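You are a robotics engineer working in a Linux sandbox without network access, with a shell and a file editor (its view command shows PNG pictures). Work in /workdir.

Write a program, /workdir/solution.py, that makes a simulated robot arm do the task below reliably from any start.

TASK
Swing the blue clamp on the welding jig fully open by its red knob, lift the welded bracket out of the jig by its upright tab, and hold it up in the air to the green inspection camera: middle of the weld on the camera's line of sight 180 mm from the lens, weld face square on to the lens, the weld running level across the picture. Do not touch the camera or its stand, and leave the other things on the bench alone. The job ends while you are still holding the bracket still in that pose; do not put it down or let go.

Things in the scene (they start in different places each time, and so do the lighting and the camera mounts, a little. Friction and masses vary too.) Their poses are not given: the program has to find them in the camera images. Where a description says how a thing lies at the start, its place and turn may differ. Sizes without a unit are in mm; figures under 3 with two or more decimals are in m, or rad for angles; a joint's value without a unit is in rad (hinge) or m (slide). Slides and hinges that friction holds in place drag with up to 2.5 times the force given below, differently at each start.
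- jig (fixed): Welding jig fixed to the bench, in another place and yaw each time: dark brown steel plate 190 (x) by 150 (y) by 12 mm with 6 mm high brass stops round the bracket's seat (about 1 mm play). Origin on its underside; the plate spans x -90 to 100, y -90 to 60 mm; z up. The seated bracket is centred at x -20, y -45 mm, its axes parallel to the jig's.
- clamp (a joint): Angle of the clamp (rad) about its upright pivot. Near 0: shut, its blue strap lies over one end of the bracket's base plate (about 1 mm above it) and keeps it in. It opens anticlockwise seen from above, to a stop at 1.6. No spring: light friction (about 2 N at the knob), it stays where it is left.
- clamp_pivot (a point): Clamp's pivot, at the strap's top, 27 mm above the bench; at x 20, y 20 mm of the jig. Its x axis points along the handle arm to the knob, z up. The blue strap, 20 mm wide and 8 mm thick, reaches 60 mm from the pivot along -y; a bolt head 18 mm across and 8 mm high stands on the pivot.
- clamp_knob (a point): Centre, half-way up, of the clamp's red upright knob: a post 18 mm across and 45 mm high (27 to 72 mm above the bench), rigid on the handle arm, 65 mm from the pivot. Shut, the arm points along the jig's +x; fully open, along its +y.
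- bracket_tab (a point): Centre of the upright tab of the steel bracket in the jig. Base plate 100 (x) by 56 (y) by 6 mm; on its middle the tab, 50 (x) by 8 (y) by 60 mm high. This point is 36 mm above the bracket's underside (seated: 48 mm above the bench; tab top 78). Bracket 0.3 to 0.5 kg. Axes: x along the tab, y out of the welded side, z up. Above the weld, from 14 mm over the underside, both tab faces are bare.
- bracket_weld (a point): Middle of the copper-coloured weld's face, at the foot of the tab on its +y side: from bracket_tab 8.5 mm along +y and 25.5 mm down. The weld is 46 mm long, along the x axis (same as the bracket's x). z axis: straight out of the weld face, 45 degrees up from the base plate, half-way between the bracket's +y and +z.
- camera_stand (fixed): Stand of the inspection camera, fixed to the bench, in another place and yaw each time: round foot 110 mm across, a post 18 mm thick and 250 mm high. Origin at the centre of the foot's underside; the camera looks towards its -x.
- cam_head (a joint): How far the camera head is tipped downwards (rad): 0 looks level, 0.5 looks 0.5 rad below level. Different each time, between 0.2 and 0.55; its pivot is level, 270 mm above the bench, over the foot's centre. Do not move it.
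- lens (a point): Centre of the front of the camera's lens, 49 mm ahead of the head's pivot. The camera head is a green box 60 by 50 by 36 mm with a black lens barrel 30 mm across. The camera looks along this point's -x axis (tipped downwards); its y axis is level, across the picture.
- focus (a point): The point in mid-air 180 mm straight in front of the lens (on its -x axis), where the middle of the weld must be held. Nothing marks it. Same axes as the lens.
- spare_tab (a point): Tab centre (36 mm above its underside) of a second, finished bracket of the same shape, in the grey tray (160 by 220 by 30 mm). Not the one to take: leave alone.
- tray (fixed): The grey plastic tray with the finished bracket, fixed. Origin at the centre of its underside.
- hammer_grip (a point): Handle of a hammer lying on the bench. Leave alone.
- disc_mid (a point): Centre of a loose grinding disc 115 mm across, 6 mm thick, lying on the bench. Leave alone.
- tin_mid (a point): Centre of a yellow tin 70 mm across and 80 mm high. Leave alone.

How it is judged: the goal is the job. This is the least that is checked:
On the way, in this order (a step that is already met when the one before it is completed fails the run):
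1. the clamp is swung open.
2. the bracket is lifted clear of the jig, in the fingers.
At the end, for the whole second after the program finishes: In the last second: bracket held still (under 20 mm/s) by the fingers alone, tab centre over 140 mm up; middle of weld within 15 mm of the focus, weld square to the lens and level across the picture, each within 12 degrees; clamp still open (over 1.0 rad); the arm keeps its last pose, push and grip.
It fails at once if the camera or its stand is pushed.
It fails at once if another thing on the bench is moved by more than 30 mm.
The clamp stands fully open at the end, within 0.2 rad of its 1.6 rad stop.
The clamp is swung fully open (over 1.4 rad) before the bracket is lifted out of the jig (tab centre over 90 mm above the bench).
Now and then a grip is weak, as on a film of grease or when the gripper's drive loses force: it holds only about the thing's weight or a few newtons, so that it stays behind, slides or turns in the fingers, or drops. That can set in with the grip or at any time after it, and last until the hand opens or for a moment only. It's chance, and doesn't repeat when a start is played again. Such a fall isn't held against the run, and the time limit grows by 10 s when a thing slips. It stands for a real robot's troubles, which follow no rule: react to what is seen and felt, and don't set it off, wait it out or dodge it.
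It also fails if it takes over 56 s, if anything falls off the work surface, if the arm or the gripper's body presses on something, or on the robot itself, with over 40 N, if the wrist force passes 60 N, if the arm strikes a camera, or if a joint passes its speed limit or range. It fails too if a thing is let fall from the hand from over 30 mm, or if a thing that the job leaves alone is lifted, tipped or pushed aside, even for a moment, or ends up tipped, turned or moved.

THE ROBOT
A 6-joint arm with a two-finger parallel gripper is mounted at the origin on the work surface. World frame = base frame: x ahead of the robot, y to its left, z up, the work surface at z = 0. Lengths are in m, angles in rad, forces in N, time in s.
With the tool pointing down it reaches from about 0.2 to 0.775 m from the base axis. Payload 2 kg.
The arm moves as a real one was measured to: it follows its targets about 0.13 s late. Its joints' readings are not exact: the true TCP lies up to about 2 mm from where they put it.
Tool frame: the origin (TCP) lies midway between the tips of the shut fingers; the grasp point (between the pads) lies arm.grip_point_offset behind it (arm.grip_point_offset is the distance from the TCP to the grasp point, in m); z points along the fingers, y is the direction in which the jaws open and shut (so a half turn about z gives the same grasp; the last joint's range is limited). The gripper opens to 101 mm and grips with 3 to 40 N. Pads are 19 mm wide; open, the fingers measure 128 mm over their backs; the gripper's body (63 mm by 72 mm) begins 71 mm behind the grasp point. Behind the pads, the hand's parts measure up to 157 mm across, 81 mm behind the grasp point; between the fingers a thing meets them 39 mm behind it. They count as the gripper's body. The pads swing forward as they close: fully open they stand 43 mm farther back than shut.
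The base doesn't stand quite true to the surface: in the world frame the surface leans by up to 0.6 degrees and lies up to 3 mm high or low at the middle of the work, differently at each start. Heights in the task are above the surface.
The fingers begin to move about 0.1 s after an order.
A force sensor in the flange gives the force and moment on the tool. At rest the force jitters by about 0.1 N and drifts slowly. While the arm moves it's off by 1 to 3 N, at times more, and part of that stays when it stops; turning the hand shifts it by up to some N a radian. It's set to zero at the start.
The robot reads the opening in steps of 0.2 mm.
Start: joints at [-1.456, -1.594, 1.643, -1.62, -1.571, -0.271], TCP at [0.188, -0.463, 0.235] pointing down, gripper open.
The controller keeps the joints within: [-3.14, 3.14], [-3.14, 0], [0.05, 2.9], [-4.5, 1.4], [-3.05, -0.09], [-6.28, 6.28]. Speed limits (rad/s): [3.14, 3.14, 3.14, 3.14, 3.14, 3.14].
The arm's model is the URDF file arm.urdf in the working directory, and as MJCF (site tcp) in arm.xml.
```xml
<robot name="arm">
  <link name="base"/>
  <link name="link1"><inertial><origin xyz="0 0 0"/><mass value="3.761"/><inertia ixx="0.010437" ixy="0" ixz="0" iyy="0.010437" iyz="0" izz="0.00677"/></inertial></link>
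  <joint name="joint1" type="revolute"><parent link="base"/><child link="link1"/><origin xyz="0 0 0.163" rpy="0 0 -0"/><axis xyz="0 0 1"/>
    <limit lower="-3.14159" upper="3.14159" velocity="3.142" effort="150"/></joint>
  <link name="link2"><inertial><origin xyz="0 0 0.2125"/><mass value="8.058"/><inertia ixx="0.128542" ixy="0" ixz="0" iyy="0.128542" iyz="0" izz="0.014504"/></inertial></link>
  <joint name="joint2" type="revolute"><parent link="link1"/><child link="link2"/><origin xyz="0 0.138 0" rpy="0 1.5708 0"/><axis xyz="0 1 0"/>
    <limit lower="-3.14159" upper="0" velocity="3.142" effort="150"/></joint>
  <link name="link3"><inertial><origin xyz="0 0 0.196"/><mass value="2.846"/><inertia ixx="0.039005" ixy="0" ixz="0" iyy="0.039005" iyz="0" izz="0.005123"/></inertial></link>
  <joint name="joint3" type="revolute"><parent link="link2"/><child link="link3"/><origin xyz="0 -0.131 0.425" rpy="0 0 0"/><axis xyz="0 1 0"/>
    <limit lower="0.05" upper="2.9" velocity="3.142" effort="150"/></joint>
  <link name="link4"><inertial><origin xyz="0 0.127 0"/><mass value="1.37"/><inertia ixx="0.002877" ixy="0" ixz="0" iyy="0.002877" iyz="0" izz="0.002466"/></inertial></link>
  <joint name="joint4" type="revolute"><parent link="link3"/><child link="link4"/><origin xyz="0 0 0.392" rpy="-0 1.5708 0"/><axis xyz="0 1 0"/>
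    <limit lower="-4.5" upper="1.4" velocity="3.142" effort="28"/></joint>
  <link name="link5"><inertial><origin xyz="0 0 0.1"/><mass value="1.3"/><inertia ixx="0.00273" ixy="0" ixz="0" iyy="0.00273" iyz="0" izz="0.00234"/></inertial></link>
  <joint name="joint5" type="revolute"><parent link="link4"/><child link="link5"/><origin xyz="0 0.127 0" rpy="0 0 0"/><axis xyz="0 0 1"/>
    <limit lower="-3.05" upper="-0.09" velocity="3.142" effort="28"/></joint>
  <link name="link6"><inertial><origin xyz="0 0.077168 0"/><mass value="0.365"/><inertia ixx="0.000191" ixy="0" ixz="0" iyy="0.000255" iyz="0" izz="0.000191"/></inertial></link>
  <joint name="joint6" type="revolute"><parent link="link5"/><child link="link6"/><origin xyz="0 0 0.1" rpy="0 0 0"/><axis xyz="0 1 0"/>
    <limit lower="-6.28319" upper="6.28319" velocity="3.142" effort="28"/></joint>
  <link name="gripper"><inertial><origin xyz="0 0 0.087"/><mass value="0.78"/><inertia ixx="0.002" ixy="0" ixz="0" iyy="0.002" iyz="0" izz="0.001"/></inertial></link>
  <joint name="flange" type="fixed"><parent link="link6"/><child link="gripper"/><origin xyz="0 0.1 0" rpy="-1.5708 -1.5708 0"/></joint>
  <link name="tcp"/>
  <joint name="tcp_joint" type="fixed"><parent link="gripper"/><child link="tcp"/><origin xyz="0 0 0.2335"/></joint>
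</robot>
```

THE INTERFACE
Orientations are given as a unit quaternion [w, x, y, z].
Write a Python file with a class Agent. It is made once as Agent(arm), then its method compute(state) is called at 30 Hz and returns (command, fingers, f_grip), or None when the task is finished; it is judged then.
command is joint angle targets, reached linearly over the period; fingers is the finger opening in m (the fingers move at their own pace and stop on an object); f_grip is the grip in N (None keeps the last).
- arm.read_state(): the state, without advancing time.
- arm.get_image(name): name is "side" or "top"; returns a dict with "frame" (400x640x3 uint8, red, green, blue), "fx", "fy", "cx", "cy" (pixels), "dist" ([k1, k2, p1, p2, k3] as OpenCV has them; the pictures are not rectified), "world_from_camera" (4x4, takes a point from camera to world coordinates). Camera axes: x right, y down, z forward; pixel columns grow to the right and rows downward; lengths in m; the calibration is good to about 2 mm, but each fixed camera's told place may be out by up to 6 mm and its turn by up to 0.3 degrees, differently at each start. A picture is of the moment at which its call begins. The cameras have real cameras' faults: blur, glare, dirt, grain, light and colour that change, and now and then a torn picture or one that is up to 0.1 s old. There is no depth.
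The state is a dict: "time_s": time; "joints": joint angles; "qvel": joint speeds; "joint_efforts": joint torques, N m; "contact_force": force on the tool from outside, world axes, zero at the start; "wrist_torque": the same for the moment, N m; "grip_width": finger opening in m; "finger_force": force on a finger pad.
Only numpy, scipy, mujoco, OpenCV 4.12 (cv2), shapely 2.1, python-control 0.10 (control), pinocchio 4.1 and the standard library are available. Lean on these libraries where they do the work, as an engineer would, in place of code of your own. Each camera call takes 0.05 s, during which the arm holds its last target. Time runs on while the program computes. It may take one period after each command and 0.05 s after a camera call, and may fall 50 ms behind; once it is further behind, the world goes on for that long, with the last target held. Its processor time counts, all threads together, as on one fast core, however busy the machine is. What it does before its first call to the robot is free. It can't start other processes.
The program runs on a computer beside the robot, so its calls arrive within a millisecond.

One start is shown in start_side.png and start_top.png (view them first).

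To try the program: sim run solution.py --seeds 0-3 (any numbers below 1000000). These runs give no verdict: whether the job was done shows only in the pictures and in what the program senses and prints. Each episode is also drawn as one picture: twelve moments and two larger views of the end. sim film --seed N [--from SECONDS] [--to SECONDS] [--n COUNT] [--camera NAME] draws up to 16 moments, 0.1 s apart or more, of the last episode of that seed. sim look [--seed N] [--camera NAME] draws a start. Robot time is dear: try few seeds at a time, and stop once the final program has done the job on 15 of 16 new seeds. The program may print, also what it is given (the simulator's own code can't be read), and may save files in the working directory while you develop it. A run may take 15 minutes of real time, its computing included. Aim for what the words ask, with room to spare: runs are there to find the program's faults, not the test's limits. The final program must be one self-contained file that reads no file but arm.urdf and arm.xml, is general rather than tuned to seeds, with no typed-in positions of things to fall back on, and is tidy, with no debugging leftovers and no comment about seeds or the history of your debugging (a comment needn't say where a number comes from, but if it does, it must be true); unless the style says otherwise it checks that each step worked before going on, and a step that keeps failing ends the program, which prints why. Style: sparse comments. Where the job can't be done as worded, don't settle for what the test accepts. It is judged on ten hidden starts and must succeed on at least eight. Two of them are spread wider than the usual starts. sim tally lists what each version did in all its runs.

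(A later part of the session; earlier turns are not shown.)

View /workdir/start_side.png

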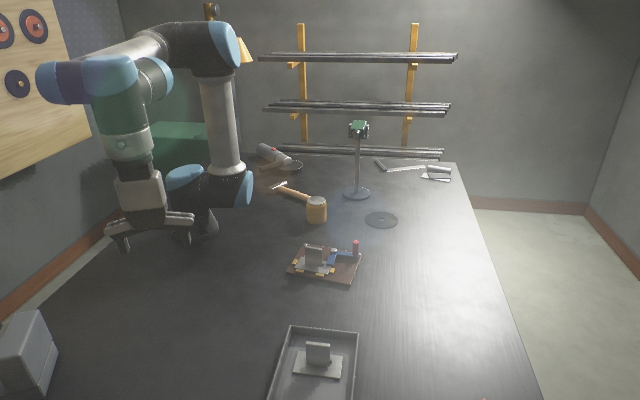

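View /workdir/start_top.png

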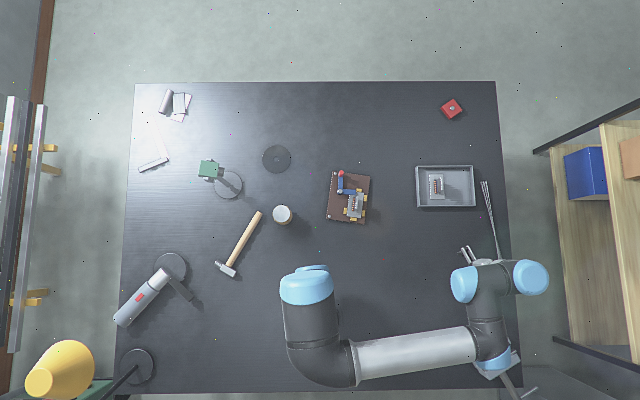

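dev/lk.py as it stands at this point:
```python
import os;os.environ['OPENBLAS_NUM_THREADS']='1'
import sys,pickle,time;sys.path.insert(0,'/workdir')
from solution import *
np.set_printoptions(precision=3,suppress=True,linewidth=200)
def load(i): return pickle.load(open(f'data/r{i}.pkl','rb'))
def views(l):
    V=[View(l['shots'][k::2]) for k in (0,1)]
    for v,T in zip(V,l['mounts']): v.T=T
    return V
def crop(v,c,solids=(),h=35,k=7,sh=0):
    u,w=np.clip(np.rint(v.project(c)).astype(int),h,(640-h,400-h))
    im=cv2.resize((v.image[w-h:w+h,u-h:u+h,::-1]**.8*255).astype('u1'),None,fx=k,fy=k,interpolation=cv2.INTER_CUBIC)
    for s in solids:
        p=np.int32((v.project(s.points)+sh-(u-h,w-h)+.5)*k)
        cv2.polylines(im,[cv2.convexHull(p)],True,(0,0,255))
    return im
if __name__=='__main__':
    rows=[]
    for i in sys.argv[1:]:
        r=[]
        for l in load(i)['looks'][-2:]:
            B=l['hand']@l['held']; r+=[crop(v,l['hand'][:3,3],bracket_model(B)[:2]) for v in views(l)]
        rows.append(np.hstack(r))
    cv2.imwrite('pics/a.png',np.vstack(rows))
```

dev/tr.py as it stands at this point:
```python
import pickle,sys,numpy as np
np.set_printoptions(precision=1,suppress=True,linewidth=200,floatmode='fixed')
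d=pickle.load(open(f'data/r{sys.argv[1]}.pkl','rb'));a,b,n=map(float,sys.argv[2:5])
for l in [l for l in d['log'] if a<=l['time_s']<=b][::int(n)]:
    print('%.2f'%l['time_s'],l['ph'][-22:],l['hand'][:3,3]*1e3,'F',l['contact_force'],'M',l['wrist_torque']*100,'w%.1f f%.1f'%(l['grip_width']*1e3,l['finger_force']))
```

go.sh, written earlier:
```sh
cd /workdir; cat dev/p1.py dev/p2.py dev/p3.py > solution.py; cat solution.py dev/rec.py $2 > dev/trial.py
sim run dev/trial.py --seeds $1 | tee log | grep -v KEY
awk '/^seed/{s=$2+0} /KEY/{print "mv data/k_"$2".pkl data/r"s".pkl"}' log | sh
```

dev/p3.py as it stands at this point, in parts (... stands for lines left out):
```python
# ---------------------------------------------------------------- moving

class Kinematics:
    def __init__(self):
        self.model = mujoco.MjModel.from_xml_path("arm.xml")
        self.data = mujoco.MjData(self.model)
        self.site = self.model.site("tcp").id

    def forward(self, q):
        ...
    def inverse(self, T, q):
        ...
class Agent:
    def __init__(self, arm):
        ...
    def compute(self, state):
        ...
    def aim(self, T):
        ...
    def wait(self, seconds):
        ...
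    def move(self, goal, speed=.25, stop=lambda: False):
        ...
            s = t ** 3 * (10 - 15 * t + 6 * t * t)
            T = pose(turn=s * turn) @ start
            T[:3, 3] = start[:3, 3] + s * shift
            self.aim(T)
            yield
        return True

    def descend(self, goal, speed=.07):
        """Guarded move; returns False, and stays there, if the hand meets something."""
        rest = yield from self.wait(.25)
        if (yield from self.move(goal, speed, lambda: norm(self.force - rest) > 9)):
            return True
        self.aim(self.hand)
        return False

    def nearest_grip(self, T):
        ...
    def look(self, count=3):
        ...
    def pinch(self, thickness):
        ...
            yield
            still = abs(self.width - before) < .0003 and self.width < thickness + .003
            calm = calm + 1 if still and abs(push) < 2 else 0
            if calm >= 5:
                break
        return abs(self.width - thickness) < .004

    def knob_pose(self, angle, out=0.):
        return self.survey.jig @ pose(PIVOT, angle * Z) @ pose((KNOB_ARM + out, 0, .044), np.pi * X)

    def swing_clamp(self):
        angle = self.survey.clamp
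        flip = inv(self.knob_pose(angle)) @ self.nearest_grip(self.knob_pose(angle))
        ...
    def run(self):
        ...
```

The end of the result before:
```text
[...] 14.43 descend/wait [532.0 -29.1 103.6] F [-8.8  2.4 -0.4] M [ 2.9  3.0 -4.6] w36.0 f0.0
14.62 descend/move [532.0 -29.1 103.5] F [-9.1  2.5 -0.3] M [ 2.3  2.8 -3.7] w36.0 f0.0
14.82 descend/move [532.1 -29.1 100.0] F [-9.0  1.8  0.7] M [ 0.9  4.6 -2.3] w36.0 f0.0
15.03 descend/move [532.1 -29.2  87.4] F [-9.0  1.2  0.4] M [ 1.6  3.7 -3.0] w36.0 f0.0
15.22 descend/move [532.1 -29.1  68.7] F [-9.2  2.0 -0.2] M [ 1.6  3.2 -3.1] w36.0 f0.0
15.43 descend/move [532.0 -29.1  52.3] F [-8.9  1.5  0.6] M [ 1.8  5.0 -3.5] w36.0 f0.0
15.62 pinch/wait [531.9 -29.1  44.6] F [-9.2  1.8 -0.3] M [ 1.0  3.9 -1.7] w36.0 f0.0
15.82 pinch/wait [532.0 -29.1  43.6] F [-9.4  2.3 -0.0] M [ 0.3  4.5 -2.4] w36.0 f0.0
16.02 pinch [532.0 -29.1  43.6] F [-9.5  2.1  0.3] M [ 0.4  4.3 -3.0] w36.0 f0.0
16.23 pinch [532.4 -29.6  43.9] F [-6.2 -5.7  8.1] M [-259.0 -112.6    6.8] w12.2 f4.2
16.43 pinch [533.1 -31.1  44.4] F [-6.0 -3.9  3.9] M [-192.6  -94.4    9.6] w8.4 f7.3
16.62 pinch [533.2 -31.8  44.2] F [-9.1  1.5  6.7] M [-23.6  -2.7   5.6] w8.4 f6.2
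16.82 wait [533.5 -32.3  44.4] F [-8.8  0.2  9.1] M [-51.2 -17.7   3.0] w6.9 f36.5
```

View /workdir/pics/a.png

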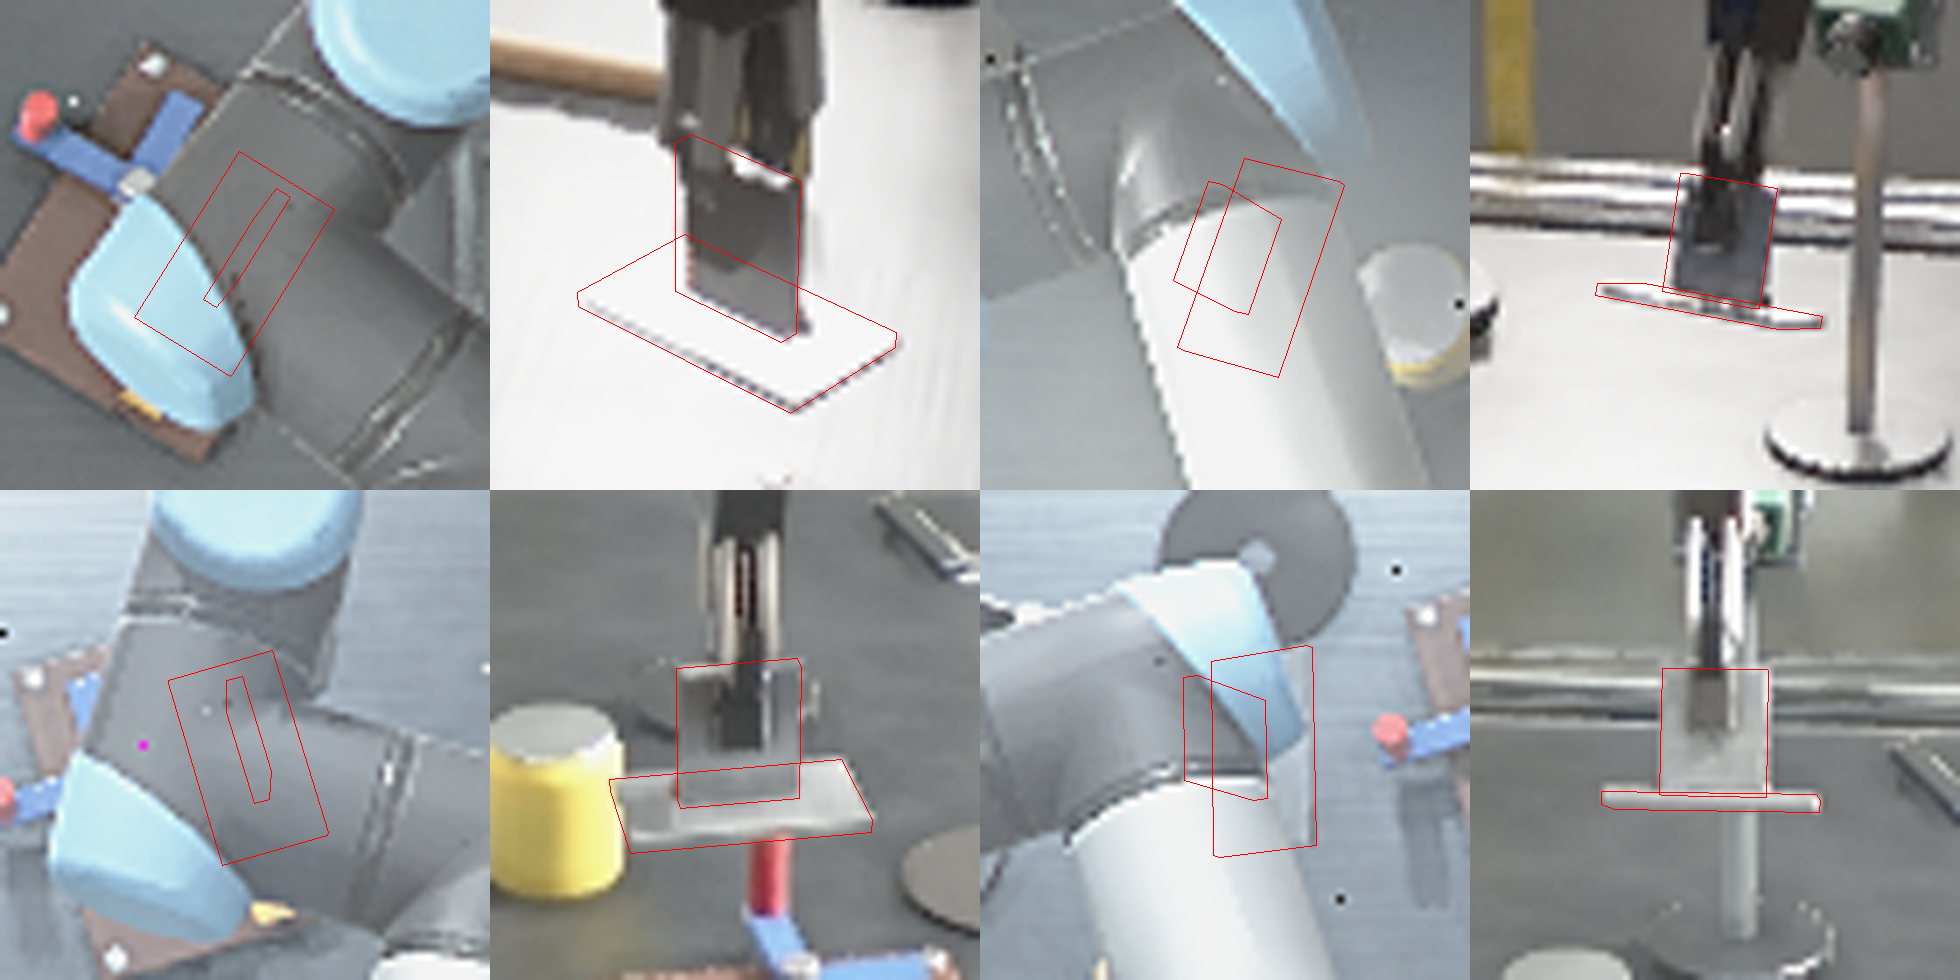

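```bash
cd /workdir; cat > dev/p2.py <<'E'
def find_clamp(views, jig):
    def model(angle):
        return jig_model(jig, angle)

    patches = [Patch(view, corners(model(0) + model(CLAMP_STOP)), 3, 6) for view in views]
    _, p, shifts = search(patches, model, product(np.linspace(0, CLAMP_STOP, 13)), 3)
    return fit(patches, model, p, shifts, [.04], [.7, 0, 0])[1][0]


def find_in_hand(side, hand, held):
    """The bracket's pose in the hand, where it can only slide and turn between the pads; None if unseen."""
    fingers = [box((-9.5, 9.5), y, (-45, 0), (0, y[0], -20)).at(hand) for y in ((4, 15), (-15, -4))]
    pads = apply(inv(held), -.015 * Z)

    def moved(x, z, turn):
        return held @ pose(pads, turn * Y) @ pose((x, 0, z) - pads)

    def model(z, turn):
        return bracket_model(hand @ moved(0, z, turn)) + fingers

    region = corners(model(0, .3) + model(0, -.3) + model(-.024, 0))
    patches = [Patch(side, region, 4, 6)]
    options = product(np.arange(-.024, .005, .004), np.linspace(-.3, .3, 7))
    score, p, shifts = search(patches, model, options, 3)
    _, (z, turn), shifts = fit(patches, model, p, shifts, (.002, .04), [.6, .6, 0, 0, 0])
    find_in_hand.info = score, patches[0].misfit, p, z, turn, shifts  # DEV
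    if score < .12:
        return None
    pixel = side.project((hand @ moved(0, z, turn) @ WELD)[:3, 3]) + shifts[0]
    place = least_squares(lambda xz: side.project((hand @ moved(*xz, turn) @ WELD)[:3, 3]) - pixel, (0, z))
    return moved(*place.x, turn)


def changed_places(top, before):
    """Bench places where something grey has appeared since the earlier view."""
    grid = bench_grid(.005, .015)
    now, then = (sample(view.image, top.project(grid)) @ YCC.T for view in (top, before))
    change = now[..., 0] - then[..., 0]
    change -= cv2.medianBlur(np.uint8(np.clip(change * 200 + 128, 0, 255)), 51) / 200 - .64
    colour = norm(now[..., 1:] - np.median(now[..., 1:], axis=(0, 1)), axis=2)
    score = np.minimum(np.abs(change), .2) * np.exp(-(colour / .04) ** 2)
    return peaks(blur(score, 4), grid * (1, 1, 0), 3, 12)


def copper(patches, T):
    """Evidence that the weld lies where pose T puts it."""
    total = 0
    for patch in patches:
        cover, shown = patch.coverage(patch.draw(bracket_model(T)))
        steel, weld = cover[..., (shown > 0) & (shown <= 12)].sum(2), cover[..., shown > 12].sum(2)
        red = patch.seen @ YCC[1]
        total += (weld * (red - np.average(red, weights=steel + 1e-9) - .015)).sum()
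    return total


def find_bracket(views, survey):
    """Pose of the bracket standing, perhaps askew, in the jig or on the bench."""
    def model(yaw, roll=0, pitch=0):
        return bracket_model(pose(place, yaw * Z) @ pose(turn=(roll, pitch, 0)))

    found = []
    for place in [(survey.jig @ SEAT)[:3, 3], *changed_places(views[0], survey.views[0])]:
        patches = [Patch(view, place + .033 * Z + CUBE * (.055, .055, .033), 3, 9) for view in views]
        score, (yaw,), shifts = search(patches, model, product(np.arange(0, np.pi, .16)), 8)
        place = triangulate(views, pixels_of(views, place, shifts), place)
        print('cand', score, place, yaw)  # DEV
        if -.01 < place[2] < .04:
            found.append((score, place, yaw))
    score, place, yaw = max(found, key=lambda f: f[0], default=(0, None, None))
    if score < .3:
        raise Failure("the bracket is nowhere to be seen standing on its base")
    patches = [Patch(view, corners(model(yaw)), 5, 7) for view in views]
    yaw = max((yaw, yaw + np.pi), key=lambda a: copper(patches, pose(place, a * Z)))
    lean = (-.2, 0, .2) if place[2] > .005 else (0,)
    _, p, shifts = search(patches, model, product(yaw + np.array([-.08, 0, .08]), lean, lean), 3)
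    _, (yaw, roll, pitch), shifts = fit(patches, model, p, shifts, [.04] * 3, [.7, .7, 0, 0, 0])
    place = triangulate(views, pixels_of(views, place, shifts), place)
    T = pose(place, yaw * Z) @ pose(turn=(roll, pitch, 0))
    print('found', place, yaw, roll, pitch, copper(patches, T), copper(patches, T @ HALF_TURN))  # DEV
    return max((T, T @ HALF_TURN), key=lambda option: copper(patches, option))


E
python3 - <<'E'
s=open('dev/p3.py').read()
a=s.index("    def move(");b=s.index("    def descend")
s=s[:a]+'''    def move(self, goal, speed=.25, stop=lambda: False, braking=DT):
        """Smooth straight move; returns False if stop() cut it short."""
        start = self.target
        shift, turn = between(start, goal)
        duration = .3 + max(norm(shift) / speed, norm(turn) / min(1.1, 5 * speed))
        t, pace = 0., 1.
        while t < 1:
            if pace < 1 or stop():
                pace -= DT / braking
                if pace <= 0:
                    break
            t = min(1, t + pace * DT / duration)
            T = pose(turn=ease(t) * turn) @ start
            T[:3, 3] = start[:3, 3] + ease(t) * shift
            self.aim(T)
            yield
        return pace == 1

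'''+s[b:]
s=s.replace("class Kinematics:",'''def ease(t):
    return t ** 3 * (10 - 15 * t + 6 * t * t)


class Kinematics:''')
s=s[:s.index("    def knob_pose")]+'''    def stand_back(self):
        """Returns to the start pose, from which both cameras see the bench."""
        yield from self.move(pose(max(0, .15 - self.target[2, 3]) * Z) @ self.target)
        self.opening = .046
        start = self.q
        for t in np.linspace(0, 1, int((.4 + np.abs(self.home - start).max()) / DT)):
            self.q = start + ease(t) * (self.home - start)
            yield
        self.target = self.kinematics.forward(self.q)
        yield from self.wait(.1)

    def knob_pose(self, angle, out=0.):
        return self.survey.jig @ pose(PIVOT, angle * Z) @ pose((KNOB_ARM + out, 0, .044), np.pi * X)

    def swing(self, angle, flip):
        """Takes the gripped knob round its arc; returns whether the stop was felt where it should be."""
        rest, out, rate, drag = self.force, 0., 0., []
        while angle < CLAMP_STOP + .2:
            radial = self.knob_pose(angle)[:3, 0]
            load = (self.force - rest) @ radial
            drag.append((self.force - rest) @ np.cross(radial, Z))
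            if drag[-1] > 25 or (angle > 1.4 and drag[-1] > np.median(drag[-20:]) + 4):
                return abs(angle - CLAMP_STOP) < .12 and abs(self.width - .018) < .003
            out += np.clip(.001 * (load - np.clip(load, -3, 3)), -.01, .01) * DT
            out = np.clip(out, -.005, .005)
            rate = min(rate + 3 * DT, np.clip(3 * (1.48 - angle), .14, 1.))
            angle += rate * DT
            self.aim(self.knob_pose(angle, out) @ flip)
            yield
        return False

    def open_clamp(self):
        angle = self.survey.clamp
        for _ in range(3):
            grip = self.nearest_grip(self.knob_pose(angle))
            self.opening = .046
            yield from self.move(pose(.06 * Z) @ grip)
            at_stop = ((yield from self.descend(grip)) and (yield from self.pinch(.018))
                       and (yield from self.swing(angle, inv(self.knob_pose(angle)) @ grip)))
            felt = self.hand[:3, 3]
            print('stop', at_stop, apply(inv(self.survey.jig), felt))  # DEV
            self.aim(self.hand)
            self.opening = .046
            yield from self.wait(.4)
            yield from self.move(pose(.06 * Z) @ self.target)
            if at_stop:
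                self.survey.touched(felt, 0, PIVOT[0] + KNOB_ARM * np.cos(CLAMP_STOP))
                return
            yield from self.stand_back()
            angle = find_clamp(self.look(), self.survey.jig)
            if angle > CLAMP_STOP - .06:
                return
        raise Failure("the clamp will not swing fully open")

    def empty(self):
        return self.width < .004

    def loose(self):
        return self.empty() or self.width > .0105 or self.state["finger_force"] < 18

    def check_hold(self):
        """Updates the bracket's pose in the hand; returns how far the weld had shifted and turned."""
        yield from self.wait(.35)
        seen = None if self.empty() else find_in_hand(self.look()[1], self.hand, self.held)
        print('hold', self.state['time_s'], self.width, self.state['finger_force'], getattr(find_in_hand,'info',0), seen is not None and between(self.held @ WELD, seen @ WELD))  # DEV
        yield
        if seen is None:
            print("The bracket cannot be seen in the hand; going by the fingers alone.")
            return 0., 0.
        shift, turn = between(self.held @ WELD, seen @ WELD)
        self.held = seen
        return norm(shift), norm(turn)

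    def slid(self):
        return inv(self.held)[2, 3] - TAB_GRIP[2, 3]

    def take(self, bracket, grip, seated):
        """Grips the tab and lifts the bracket; returns whether it came up, well held."""
        if not ((yield from self.descend(grip)) and (yield from self.pinch(.008))):
            return False
        self.squeeze = 40.
        yield from self.wait(.3)
        print('tab', apply(inv(bracket), self.hand[:3, 3]))  # DEV
        if seated:
            self.survey.touched(self.hand[:3, 3], 1, SEAT[1, 3])
            bracket = self.survey.jig @ SEAT
        self.taken_at = self.target
        self.held = inv(self.hand) @ bracket
        self.held[1, 3] = 0
        for height, speed in ((.03, .05), (.11, .18)):
            if not (yield from self.move(pose(height * Z) @ self.target, speed, self.loose, .2)):
                return False
        _, turn = yield from self.check_hold()
        return not self.loose() and self.slid() < .008 and turn < .15

    def present(self):
        """Holds the weld at the focus; returns whether the bracket is seen to stay there."""
        for _ in range(4):
            goal = self.survey.inspection_pose() @ inv(self.held)
            if not (yield from self.move(goal, .16, self.loose, .4)):
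                return False
            shift, turn = yield from self.check_hold()
            if self.loose() or self.slid() > .018:
                return False
            if shift < .002 and turn < .05:
                return True
        return False

    def put_back(self):
        """Sets a slipping bracket down where it was taken; returns False if it is lost first."""
        if self.target[2, 3] > self.taken_at[2, 3] + .05:
            for height in (.14, .045):
                if not (yield from self.move(pose(height * Z) @ self.taken_at, .18, self.empty, .3)):
                    return False
        yield from self.descend(self.taken_at, .025)
        return not self.empty()

    def run(self):
        self.home = self.q = np.array(self.state["joints"])
        self.target, self.opening, self.squeeze = self.hand, self.width, 20.
        for attempt in range(3):
            try:
                self.survey = Survey(self.look(12))
                break
            except Failure:
                if attempt == 2:
                    raise
        yield
        yield from self.open_clamp()
        bracket, astride = self.survey.jig @ SEAT, False
        for attempt in range(4):
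            if not astride:
                grip = self.nearest_grip(bracket @ TAB_GRIP)
                self.opening = .036
                if attempt:
                    yield from self.move(grip @ pose(-.11 * Z), .32)
                yield from self.move(grip @ pose(-.06 * Z))
            self.taken_at = None
            if (yield from self.take(bracket, grip, attempt == 0)) and (yield from self.present()):
                return
            print("The grip on the bracket did not hold.")
            astride = self.taken_at is not None and not self.empty() and (yield from self.put_back())
            self.opening = .046
            yield from self.wait(.4)
            if astride:
                grip = self.taken_at
            else:
                yield from self.stand_back()
                bracket = find_bracket(self.look(4), self.survey)
                if norm((bracket[:3, 3] - self.survey.head)[:2]) < .14:
                    raise Failure("the bracket lies too near the inspection camera to be picked up")
        raise Failure("the bracket keeps slipping out of the fingers")
'''
open('dev/p3.py','w').write(s)
E
bash dev/go.sh 2-7
```

```text
seed 2: ran (28.09 s, 1.93 s of it while the program computed)
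  peaks (forces smoothed over 0.04 s; joint_speed as a share of its limit): {'wrist_N': 9.14, 'joint_speed': 0.48}
  printed:
    stop False [0.01   0.0891 0.0443]
    tab [ 0.0003 -0.0009  0.0333]
    hold 23.0083 0.006882 34.49742078781128 (0.24046394228935242, np.float32(0.32508355), array([-0.004,  0.   ]), np.float64(-0.0034133214302814316), np.float64(0.026595067267176847), array([[ 0.8299, -0.8911]])) (array([ 0.0012, -0.    ,  0.0002]), array([-0.    , -0.0266, -0.    ]))
    hold 26.4 0.006882 34.56611752510071 (0.10404636710882187, np.float32(0.4857333), array([-0.004,  0.   ]), np.float64(0.0006734616364262906), np.float64(0.005927062911343137), array([[1.5647, 0.1916]])) False
    The bracket cannot be seen in the hand; going by the fingers alone.
seed 3: ran (45.77 s, 2.4 s of it while the program computed)
  peaks (forces smoothed over 0.04 s; joint_speed as a share of its limit): {'wrist_N': 11.41, 'joint_speed': 0.6}
  printed:
    stop True [0.0192 0.0836 0.0439]
    tab [ 0.0001 -0.0003  0.0333]
    hold 18.3333 0.006882 35.255650877952576 (0.34202420711517334, np.float32(0.3096829), array([-0.008,  0.   ]), np.float64(-0.007498538888553496), np.float64(0.00219166450860474), array([[ 0.1351, -2.6646]])) (array([0.0002, 0.    , 0.0003]), array([-0.    ,  0.0022, -0.    ]))
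    hold 22.825 0.006882 35.28718292713165 (0.1697888821363449, np.float32(0.4224844), array([-0.016,  0.   ]), np.float64(-0.010731806196706006), np.float64(0.007769330349262875), array([[ 0.9497, -0.3504]])) (array([-0.0028,  0.    ,  0.0093]), array([-0.    ,  0.0078, -0.    ]))
    hold 23.9083 0.006882 35.29044449329376 (0.166877880692482, np.float32(0.4299588), array([0., 0.]), np.float64(0.007219333018435423), np.float64(-0.011884879559631578), array([[ 0.1248, -0.193 ]])) (array([-0.0009, -0.    , -0.0079]), array([ 0.    , -0.0119,  0.    ]))
    hold 25.0 0.006882 35.28624773025513 (0.16242168843746185, np.float32(0.42494577), array([-0.012,  0.   ]), np.float64(-0.007876852498795649), np.float64(0.017802662669715835), array([[0.454 , 0.1954]])) (array([-0.0008,  0.    ,  0.0085]), array([-0.    ,  0.0178, -0.    ]))
    hold 26.0333 0.006882 35.289106965065 (0.17455030977725983, np.float32(0.4354681), array([0., 0.]), np.float64(0.0050577544102610675), np.float64(-0.01039604927800686), array([[ 0.1072, -0.7389]])) (array([-0.0007, -0.    , -0.0077]), array([ 0.    , -0.0104,  0.    ]))
    The grip on the bracket did not hold.
    tab [ 0.0001 -0.0003  0.0332]
    hold 37.35 0.006882 35.05763232707977 (0.3614813983440399, np.float32(0.2792836), array([-0.008,  0.   ]), np.float64(-0.006992899495704381), np.float64(-0.0008959275502030005), array([[ 0.1599, -2.5673]])) (array([0.    , 0.    , 0.0001]), array([-0.    , -0.0009,  0.    ]))
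    hold 41.8417 0.006882 35.086562633514404 (0.18005156517028809, np.float32(0.40847626), array([-0.016,  0.   ]), np.float64(-0.010479877665448972), np.float64(0.007811614858953276), array([[ 0.8559, -0.261 ]])) (array([-0.0025,  0.    ,  0.0094]), array([ 0.    ,  0.0078, -0.    ]))
    hold 42.9333 0.006882 35.09016394615173 (0.17134638130664825, np.float32(0.40303236), array([0., 0.]), np.float64(0.00801081235277067), np.float64(-0.02081788502729231), array([[0.084 , 0.1326]])) (array([-0.0012, -0.    , -0.0076]), array([-0.    , -0.0208,  0.    ]))
    hold 44.0333 0.006882 35.09010314941406 (0.16668307781219482, np.float32(0.3585696), array([-0.008,  0.   ]), np.float64(7.226057351037983e-05), np.float64(0.03671739214564359), array([[0.3364, 0.3491]])) (array([0.0002, 0.    , 0.0012]), array([ 0.    ,  0.0367, -0.    ]))
seed 4: ran (23.45 s, 1.72 s of it while the program computed)
  peaks (forces smoothed over 0.04 s; joint_speed as a share of its limit): {'wrist_N': 18.22, 'joint_speed': 0.45}
  printed:
    stop True [0.0234 0.078  0.044 ]
    tab [ 0.0002 -0.0005  0.0334]
    hold 17.5833 0.006882 34.81791794300079 (0.29372477531433105, np.float32(0.28157467), array([-0.004,  0.   ]), np.float64(0.0006944539725319927), np.float64(0.004795423010865582), array([[-0.1164, -0.2655]])) (array([-0.0005,  0.    , -0.0014]), array([ 0.    , -0.0048, -0.    ]))
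    hold 21.7667 0.006882 34.898579120635986 (0.11331292241811752, np.float32(0.41689008), array([-0.004,  0.   ]), np.float64(0.0049693333074225235), np.float64(-0.05622233029111536), array([[-0.5519,  0.8088]])) False
    The bracket cannot be seen in the hand; going by the fingers alone.
seed 5: ran (25.33 s, 2.0 s of it while the program computed)
  peaks (forces smoothed over 0.04 s; joint_speed as a share of its limit): {'wrist_N': 15.45, 'joint_speed': 0.63}
  printed:
    stop True [0.0188 0.0847 0.0442]
    tab [ 0.0002 -0.      0.0332]
    hold 18.2583 0.006882 34.8836749792099 (0.11937348544597626, np.float32(0.56064236), array([-0.004,  0.   ]), np.float64(8.47206634661492e-05), np.float64(0.0034095486430967066), array([[0.0047, 0.2683]])) False
    The bracket cannot be seen in the hand; going by the fingers alone.
    hold 22.5417 0.006882 34.93151307106018 (0.15042507648468018, np.float32(0.60832214), array([-0.008,  0.   ]), np.float64(-0.0014084496193720744), np.float64(-0.018803372748036666), array([[-1.9355, -0.3841]])) (array([0.0069, 0.    , 0.0005]), array([-0.    , -0.0188,  0.    ]))
    hold 23.625 0.006882 34.931373596191406 (0.11944139748811722, np.float32(0.777868), array([-0.012,  0.   ]), np.float64(-0.0016662570518575044), np.float64(0.0012952636122916742), array([[-2.3006,  1.715 ]])) False
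    The bracket cannot be seen in the hand; going by the fingers alone.
seed 6: ran (23.87 s, 1.84 s of it while the program computed)
  peaks (forces smoothed over 0.04 s; joint_speed as a share of its limit): {'wrist_N': 11.81, 'joint_speed': 0.62}
  printed:
    stop True [0.0189 0.0807 0.0447]
    tab [ 0.0003 -0.0023  0.0336]
    hold 18.35 0.006882 35.162715911865234 (0.38165348768234253, np.float32(0.59015906), array([0.004, 0.   ]), np.float64(0.003765269582807795), np.float64(0.003127176341508133), array([[0.1461, 0.8507]])) (array([-0.0003, -0.    , -0.0013]), array([ 0.    ,  0.0031, -0.    ]))
    hold 22.1583 0.006882 35.2603018283844 (0.2961721420288086, np.float32(0.3927786), array([0.004, 0.   ]), np.float64(0.004708435807140935), np.float64(0.007324064512821385), array([[0.0327, 1.8514]])) (array([0.0002, 0.    , 0.0017]), array([ 0.    ,  0.0073, -0.    ]))
seed 7: ran (43.27 s, 2.1 s of it while the program computed)
  peaks (forces smoothed over 0.04 s; joint_speed as a share of its limit): {'wrist_N': 12.71, 'joint_speed': 0.61}
  printed:
    stop True [0.0154 0.0849 0.0444]
    tab [ 0.0003 -0.0013  0.0333]
    hold 18.4 0.006882 34.32543754577637 (0.2885262370109558, np.float32(0.43499905), array([0., 0.]), np.float64(0.000585347524270792), np.float64(0.02345415085030527), array([[0.1815, 0.5638]])) (array([0.0002, 0.    , 0.0007]), array([-0.    ,  0.0235, -0.    ]))
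    hold 21.8833 0.006882 34.36181724071503 (0.17402414977550507, np.float32(0.45696384), array([0.004, 0.   ]), np.float64(0.006972871606225558), np.float64(-0.008283994639167016), array([[-1.4193,  1.7368]])) (array([ 0.0038, -0.    , -0.001 ]), array([ 0.    , -0.0083,  0.    ]))
    hold 22.8833 0.006882 34.36079442501068 (0.18224364519119263, np.float32(0.5071725), array([-0.004,  0.   ]), np.float64(0.0022256124645304693), np.float64(1.277552311032635e-05), array([[-1.0864,  0.6593]])) (array([0.0034, 0.    , 0.0002]), array([-0.,  0., -0.]))
    hold 23.9417 0.006882 34.359837770462036 (0.17102259397506714, np.float32(0.6129512), array([0., 0.]), np.float64(0.005672904757744263), np.float64(0.002957497937967079), array([[-0.9514,  1.5722]])) (array([ 0.0027, -0.    , -0.0003]), array([-0.   ,  0.003, -0.   ]))
    hold 25.0 0.006882 34.359530210494995 (0.16422656178474426, np.float32(0.7330281), array([-0.004,  0.   ]), np.float64(0.00043608003767705515), np.float64(0.0031976761969351336), array([[-1.1205,  0.1129]])) (array([0.0038, 0.    , 0.0001]), array([-0.    ,  0.0032, -0.    ]))
    The grip on the bracket did not hold.
    tab [ 0.0007 -0.0012  0.0336]
    hold 35.0 0.006882 37.72859215736389 (0.2344047725200653, np.float32(0.48922625), array([0.004, 0.1  ]), np.float64(0.0051413167789166655), np.float64(0.11157250263655236), array([[0.0689, 0.6369]])) (array([ 0.0035, -0.    , -0.0036]), array([ 0.    ,  0.1116, -0.    ]))
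    hold 38.45 0.006882 37.635308504104614 (0.16673780977725983, np.float32(0.43156117), array([ 0. , -0.1]), np.float64(0.005177499550951889), np.float64(-0.0902355600877534), array([[-0.5765,  1.3616]])) (array([-0.0013,  0.    , -0.0005]), array([-0.    , -0.0902,  0.    ]))
    hold 39.55 0.006882 37.66558349132538 (0.13951259851455688, np.float32(0.5159874), array([-0.004,  0.   ]), np.float64(0.0030168278195807285), np.float64(0.01929559383089939), array([[-1.2276,  0.9581]])) (array([ 0.0043, -0.    ,  0.0003]), array([ 0.    ,  0.0193, -0.    ]))
    hold 40.55 0.006882 37.64020085334778 (0.16099913418293, np.float32(0.4837654), array([0., 0.]), np.float64(0.001519967604223066), np.float64(-0.009022894817023007), array([[3.0331, 0.47  ]])) (array([-0.0105,  0.    , -0.0002]), array([-0.   , -0.009,  0.   ]))
    hold 41.5833 0.006882 37.63971447944641 (0.18534696102142334, np.float32(0.44182184), array([-0.004,  0.   ]), np.float64(0.005138572868253292), np.float64(-0.003083097093348142), array([[-0.7418,  1.7791]])) (array([ 0.0018, -0.    ,  0.0008]), array([-0.    , -0.0031,  0.    ]))
seed 2 drawn, picture: /workdir/pics/film_32_2.png
seed 3 drawn, picture: /workdir/pics/film_32_3.png
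seed 4 drawn, picture: /workdir/pics/film_32_4.png
seed 5 drawn, picture: /workdir/pics/film_32_5.png
seed 6 drawn, picture: /workdir/pics/film_32_6.png
seed 7 drawn, picture: /workdir/pics/film_32_7.png
6 run
```

```bash
cd /workdir; cat > dev/lk2.py <<'E'
from lk import *
r=[]
for i in range(2,8):
    L=[l for l in load(i)['looks'] if l['held'] is not None]
    for l in L[:2]: r.append(crop(views(l)[1],l['hand'][:3,3],bracket_model(l['hand']@L[0]['held'])[:2]))
cv2.imwrite('pics/a.png',np.vstack([np.hstack(r[i:i+4]) for i in (0,4,8)]))
E
python3 dev/lk2.py; python3 dev/tr.py 2 6.8 12.5 5;python3 dev/tr.py 4 6.6 11 6; python3 dev/tr.py 7 29 34 6
```

View /workdir/pics/a.png

```text
6.82 pen_clamp/descend/move [624.1 -68.0  53.7] F [0.6 2.7 0.3] M [-1.9 -0.1 -0.5] w46.0 f0.0
6.98 pen_clamp/descend/move [624.1 -68.0  46.1] F [-0.1  2.2  0.2] M [-2.8  0.3 -1.2] w46.0 f0.0
7.15 open_clamp/pinch/wait [624.1 -68.0  44.1] F [-0.5  2.5  0.5] M [-1.6 -1.6 -1.0] w46.0 f0.0
7.32 open_clamp/pinch/wait [624.2 -68.0  44.0] F [-0.9  2.2  0.1] M [-1.8 -2.1 -0.8] w46.0 f0.0
7.48 open_clamp/pinch [624.2 -68.0  44.0] F [-0.4  2.4  0.0] M [-3.3 -1.6 -2.0] w43.1 f0.0
7.65 open_clamp/pinch [624.2 -68.0  44.0] F [-0.6  2.1  0.2] M [-2.9 -1.5 -1.1] w22.0 f0.0
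7.82 open_clamp/pinch [624.2 -67.9  44.1] F [-0.7  2.0  1.8] M [-6.7 15.0 -3.8] w17.5 f9.9
7.98 open_clamp/swing [624.2 -67.8  44.1] F [-0.9  1.2  1.5] M [-28.7  17.7  -4.4] w17.5 f9.9
8.15 open_clamp/swing [624.3 -65.0  44.1] F [-0.6  1.3  2.0] M [-10.9  19.3 -14.4] w17.5 f9.9
8.32 open_clamp/swing [624.0 -57.0  44.2] F [0.5 2.1 1.0] M [ -6.8 -26.4 -18.1] w17.5 f9.9
8.48 open_clamp/swing [622.0 -46.6  44.2] F [1.4 1.9 0.5] M [ -7.6 -47.4 -17.0] w17.5 f9.8
8.65 open_clamp/swing [618.4 -36.5  44.2] F [1.8 2.7 0.1] M [  0.6 -77.8 -12.8] w17.5 f9.7
8.82 open_clamp/swing [613.2 -27.0  44.3] F [ 3.1  3.5 -0.5] M [  29.1 -133.8  -10.6] w17.5 f9.7
8.98 open_clamp/swing [606.6 -18.3  44.4] F [ 3.4  5.1 -0.6] M [  68.5 -170.7   -8.9] w17.5 f9.6
9.15 open_clamp/swing [598.7 -10.7  44.4] F [ 4.3  6.1 -1.4] M [ 114.8 -187.9   -7.3] w17.5 f9.7
9.32 open_clamp/swing [590.3  -4.6  44.4] F [ 2.0  7.4 -0.4] M [ 136.6 -156.8   -5.8] w17.5 f9.7
9.48 open_clamp/swing [584.2  -1.1  44.4] F [0.2 7.2 0.3] M [ 115.4 -108.6   -9.8] w17.5 f9.8
9.65 open_clamp/swing [580.3   0.7  44.5] F [-0.2  5.9  1.6] M [ 96.8 -79.2  -9.0] w17.5 f9.9
9.82 open_clamp/swing [578.0   1.7  44.4] F [-1.5  5.8  1.2] M [ 82.2 -59.4 -11.1] w17.5 f10.0
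9.98 open_clamp/swing [576.3   2.3  44.4] F [-1.9  5.5  2.0] M [ 75.3 -48.6 -10.7] w17.5 f10.1
10.15 open_clamp/swing [574.8   2.8  44.4] F [-1.8  5.5  1.9] M [ 77.2 -43.0 -12.6] w17.5 f10.1
10.32 open_clamp/swing [573.3   3.3  44.4] F [-1.4  5.6  1.4] M [ 76.6 -49.5 -12.0] w17.5 f10.1
10.48 open_clamp/swing [571.7   3.7  44.4] F [-2.2  5.4  1.8] M [ 77.4 -44.2 -10.5] w17.5 f10.1
10.65 open_clamp/swing [570.2   4.2  44.4] F [-1.9  5.6  2.1] M [ 75.1 -38.3 -12.4] w17.5 f10.1
10.82 open_clamp/swing [568.6   4.5  44.4] F [-2.1  5.1  2.3] M [ 74.6 -33.7 -13.7] w17.5 f10.1
10.98 open_clamp/swing [567.0   4.8  44.4] F [-2.4  5.5  2.3] M [ 76.1 -29.3 -13.7] w17.5 f10.1
11.15 open_clamp/swing [565.4   5.1  44.4] F [-2.4  5.4  1.7] M [ 71.6 -37.6 -11.8] w17.5 f10.1
11.32 open_clamp/swing [563.8   5.4  44.4] F [-2.7  5.5  2.6] M [ 76.7 -33.1 -12.7] w17.5 f10.1
11.48 open_clamp/swing [562.2   5.6  44.4] F [-2.7  5.4  2.3] M [ 76.2 -29.1 -11.7] w17.5 f10.1
11.65 open_clamp/swing [560.6   5.8  44.4] F [-3.1  5.2  2.5] M [ 79.5 -25.7 -14.5] w17.5 f10.1
11.82 open_clamp/swing [558.9   6.0  44.4] F [-2.8  5.2  2.8] M [ 80.3 -23.4 -12.3] w17.5 f10.2
11.98 open_clamp/wait [558.2   5.9  44.5] F [ 5.2  3.0 -4.8] M [  12.3 -275.1    0.8] w17.5 f9.3
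12.15 open_clamp/wait [558.2   5.9  44.4] F [-3.1  2.8  0.4] M [-1.2 -3.3  3.4] w33.1 f0.0
12.32 open_clamp/move [558.3   5.9  44.5] F [-3.5  2.5  0.1] M [-1.9 -3.6  2.6] w46.0 f0.0
12.48 open_clamp/move [558.1   5.9  46.0] F [-3.2  2.1 -1.1] M [-2.4 -2.8  2.9] w46.0 f0.0
6.62 pen_clamp/descend/move [ 644.7 -182.0   47.4] F [ 4.5 -1.7  0.1] M [ -8.5 -15.1   4.9] w46.0 f0.0
6.82 open_clamp/pinch/wait [ 644.7 -182.0   43.3] F [ 4.8 -1.9 -0.3] M [ -6.9 -16.7   4.7] w46.0 f0.0
7.02 open_clamp/pinch/wait [ 644.8 -182.1   43.1] F [ 4.7 -2.0  0.4] M [ -7.7 -15.5   5.9] w46.0 f0.0
7.22 open_clamp/pinch [ 644.8 -182.1   43.1] F [ 4.8 -2.1  0.1] M [ -5.4 -15.5   5.3] w38.9 f0.0
7.42 open_clamp/pinch [ 644.8 -182.2   43.2] F [ 4.1 -2.1  1.5] M [-34.3   6.6   6.0] w17.5 f9.5
7.62 open_clamp/swing [ 644.7 -182.3   43.2] F [ 3.7 -1.5  1.9] M [-6.9 17.7  6.4] w17.5 f9.6
7.82 open_clamp/swing [ 644.8 -180.5   43.2] F [ 4.3 -5.2  1.2] M [-117.0   23.6   -1.7] w17.5 f9.3
8.02 open_clamp/swing [ 644.5 -171.7   43.2] F [ 1.9 -6.8  1.3] M [-172.4   79.1    5.1] w17.5 f9.3
8.22 open_clamp/swing [ 641.9 -159.6   43.1] F [ 0.1 -8.5  0.9] M [-239.2  162.7    9.0] w17.5 f9.2
8.42 open_clamp/swing [ 636.8 -148.0   43.1] F [ 0.2 -9.9 -0.2] M [-288.4  159.8   10.6] w17.5 f9.0
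8.62 open_clamp/swing [ 629.3 -137.8   43.2] F [  3.5 -10.9  -1.4] M [-324.5  113.8   10.3] w17.5 f8.8
8.82 open_clamp/swing [ 620.1 -129.5   43.2] F [  5.1 -11.3  -3.0] M [-375.1   76.0    9.6] w17.5 f8.6
9.02 open_clamp/swing [ 609.9 -123.6   43.2] F [  7.0 -12.0  -4.3] M [-416.1   34.7    9.3] w17.5 f8.4
9.22 open_clamp/swing [ 602.7 -121.0   43.2] F [  9.0 -10.2  -4.4] M [-386.1  -21.4   10.1] w17.5 f8.3
9.42 open_clamp/swing [ 598.7 -120.0   43.3] F [ 9.8 -7.8 -4.6] M [-326.0  -55.9    9.1] w17.5 f8.4
9.62 open_clamp/swing [ 596.6 -119.5   43.3] F [10.1 -9.0 -4.4] M [-348.0  -60.1    9.3] w17.5 f8.4
9.82 open_clamp/swing [ 594.9 -119.2   43.3] F [10.5 -9.9 -4.7] M [-374.3  -63.1    9.0] w17.5 f8.3
10.02 open_clamp/swing [ 593.3 -118.9   43.3] F [ 10.4 -10.4  -5.6] M [-400.7  -68.0   10.2] w17.5 f8.3
10.22 open_clamp/wait [ 592.1 -118.7   43.4] F [ 17.6 -11.1  -9.5] M [-440.2 -298.0   -5.0] w17.5 f8.1
10.42 open_clamp/wait [ 592.1 -118.7   43.3] F [8.4 3.0 0.1] M [  7.2 -28.0  10.4] w33.3 f0.0
10.62 open_clamp/move [ 592.1 -118.8   43.4] F [8.5 2.7 0.1] M [  7.9 -27.0   9.1] w46.0 f0.0
10.82 open_clamp/move [ 591.8 -118.7   49.6] F [ 8.6  2.6 -1.6] M [  9.7 -26.6  10.0] w46.0 f0.0
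29.00 put_back/descend/move [ 420.4 -228.1   88.8] F [-5.2 -4.1 -3.8] M [-10.1  12.0   5.4] w6.9 f34.3
29.20 put_back/descend/move [ 420.4 -228.1   88.3] F [-4.7 -3.6 -3.8] M [-9.3  9.8  6.6] w6.9 f34.3
29.40 put_back/descend/move [ 420.4 -228.1   86.1] F [-4.7 -4.2 -3.5] M [-8.6  8.8  6.7] w6.9 f34.3
29.60 put_back/descend/move [ 420.4 -228.1   81.7] F [-5.4 -4.2 -3.1] M [-11.0  10.5   6.5] w6.9 f34.3
29.80 put_back/descend/move [ 420.4 -228.1   75.3] F [-5.2 -4.2 -3.6] M [-9.6 11.6  5.8] w6.9 f34.3
30.00 put_back/descend/move [ 420.3 -228.1   67.6] F [-4.8 -4.2 -3.3] M [-9.7 12.4  4.8] w6.9 f34.3
30.20 put_back/descend/move [ 420.3 -228.1   59.8] F [-5.4 -4.0 -3.5] M [-9.7 11.6  6.7] w6.9 f34.3
30.40 put_back/descend/move [ 420.3 -228.1   52.8] F [-5.0 -4.2 -3.9] M [-9.3 11.1  6.0] w6.9 f34.3
30.60 wait [ 420.8 -228.8   49.0] F [-8.0 -5.2 13.2] M [ 22.9 103.9  17.5] w6.9 f36.4
30.80 wait [ 420.5 -228.4   49.5] F [-5.4 -4.0  0.1] M [-8.3 11.5  6.8] w26.9 f0.0
31.00 take/descend/wait [ 420.5 -228.4   49.5] F [-5.5 -4.3 -0.1] M [-9.9 11.8  6.4] w46.0 f0.0
31.20 take/descend/move [ 420.5 -228.4   49.5] F [-5.4 -4.0  0.1] M [-10.2  11.9   6.1] w46.0 f0.0
31.40 take/descend/move [ 420.6 -228.4   48.8] F [-5.1 -4.0  0.7] M [-10.6  10.4   5.0] w46.0 f0.0
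31.60 take/pinch/wait [ 420.5 -228.3   44.9] F [-5.2 -4.6  0.1] M [-9.6 11.2  6.3] w46.0 f0.0
31.80 take/pinch/wait [ 420.5 -228.3   44.1] F [-5.1 -4.2  0.2] M [-9.5 11.2  7.6] w46.0 f0.0
32.00 take/pinch [ 420.5 -228.3   44.1] F [-5.0 -3.8  0.4] M [-9.6 12.5  6.7] w46.0 f0.0
32.20 take/pinch [ 420.5 -228.3   44.1] F [-4.7 -4.6  0.3] M [-10.2  10.8   5.9] w22.0 f0.0
32.40 take/pinch [ 420.7 -228.4   44.3] F [-5.0 -4.2  2.6] M [12.3 -1.5  4.9] w8.4 f7.3
32.60 take/wait [ 421.0 -228.8   44.7] F [-4.7 -6.1  6.4] M [-47.8 -10.7   2.3] w6.9 f38.7
32.80 take/move [ 420.9 -228.9   44.7] F [-4.5 -6.4  6.8] M [-47.3 -11.5   3.9] w6.9 f38.7
33.00 take/move [ 420.8 -228.7   45.0] F [-3.8 -5.2  1.1] M [-31.6 -27.7   1.5] w6.9 f38.2
33.20 take/move [ 420.2 -228.0   49.7] F [-4.8 -4.3 -4.6] M [-9.9 10.4  7.4] w6.9 f37.7
33.40 take/move [ 420.3 -228.1   60.9] F [-4.6 -4.1 -4.4] M [-10.0  10.5   6.0] w6.9 f37.7
33.60 take/move [ 420.4 -228.2   70.6] F [-5.2 -4.1 -3.9] M [-10.7   9.2   6.2] w6.9 f37.7
33.80 take/move [ 420.3 -228.1   73.6] F [-5.3 -4.2 -4.2] M [-10.5  10.7   6.8] w6.9 f37.7
34.00 take/move [ 420.1 -228.0   78.9] F [-5.3 -4.2 -5.2] M [-10.1  10.2   7.0] w6.9 f37.7
```

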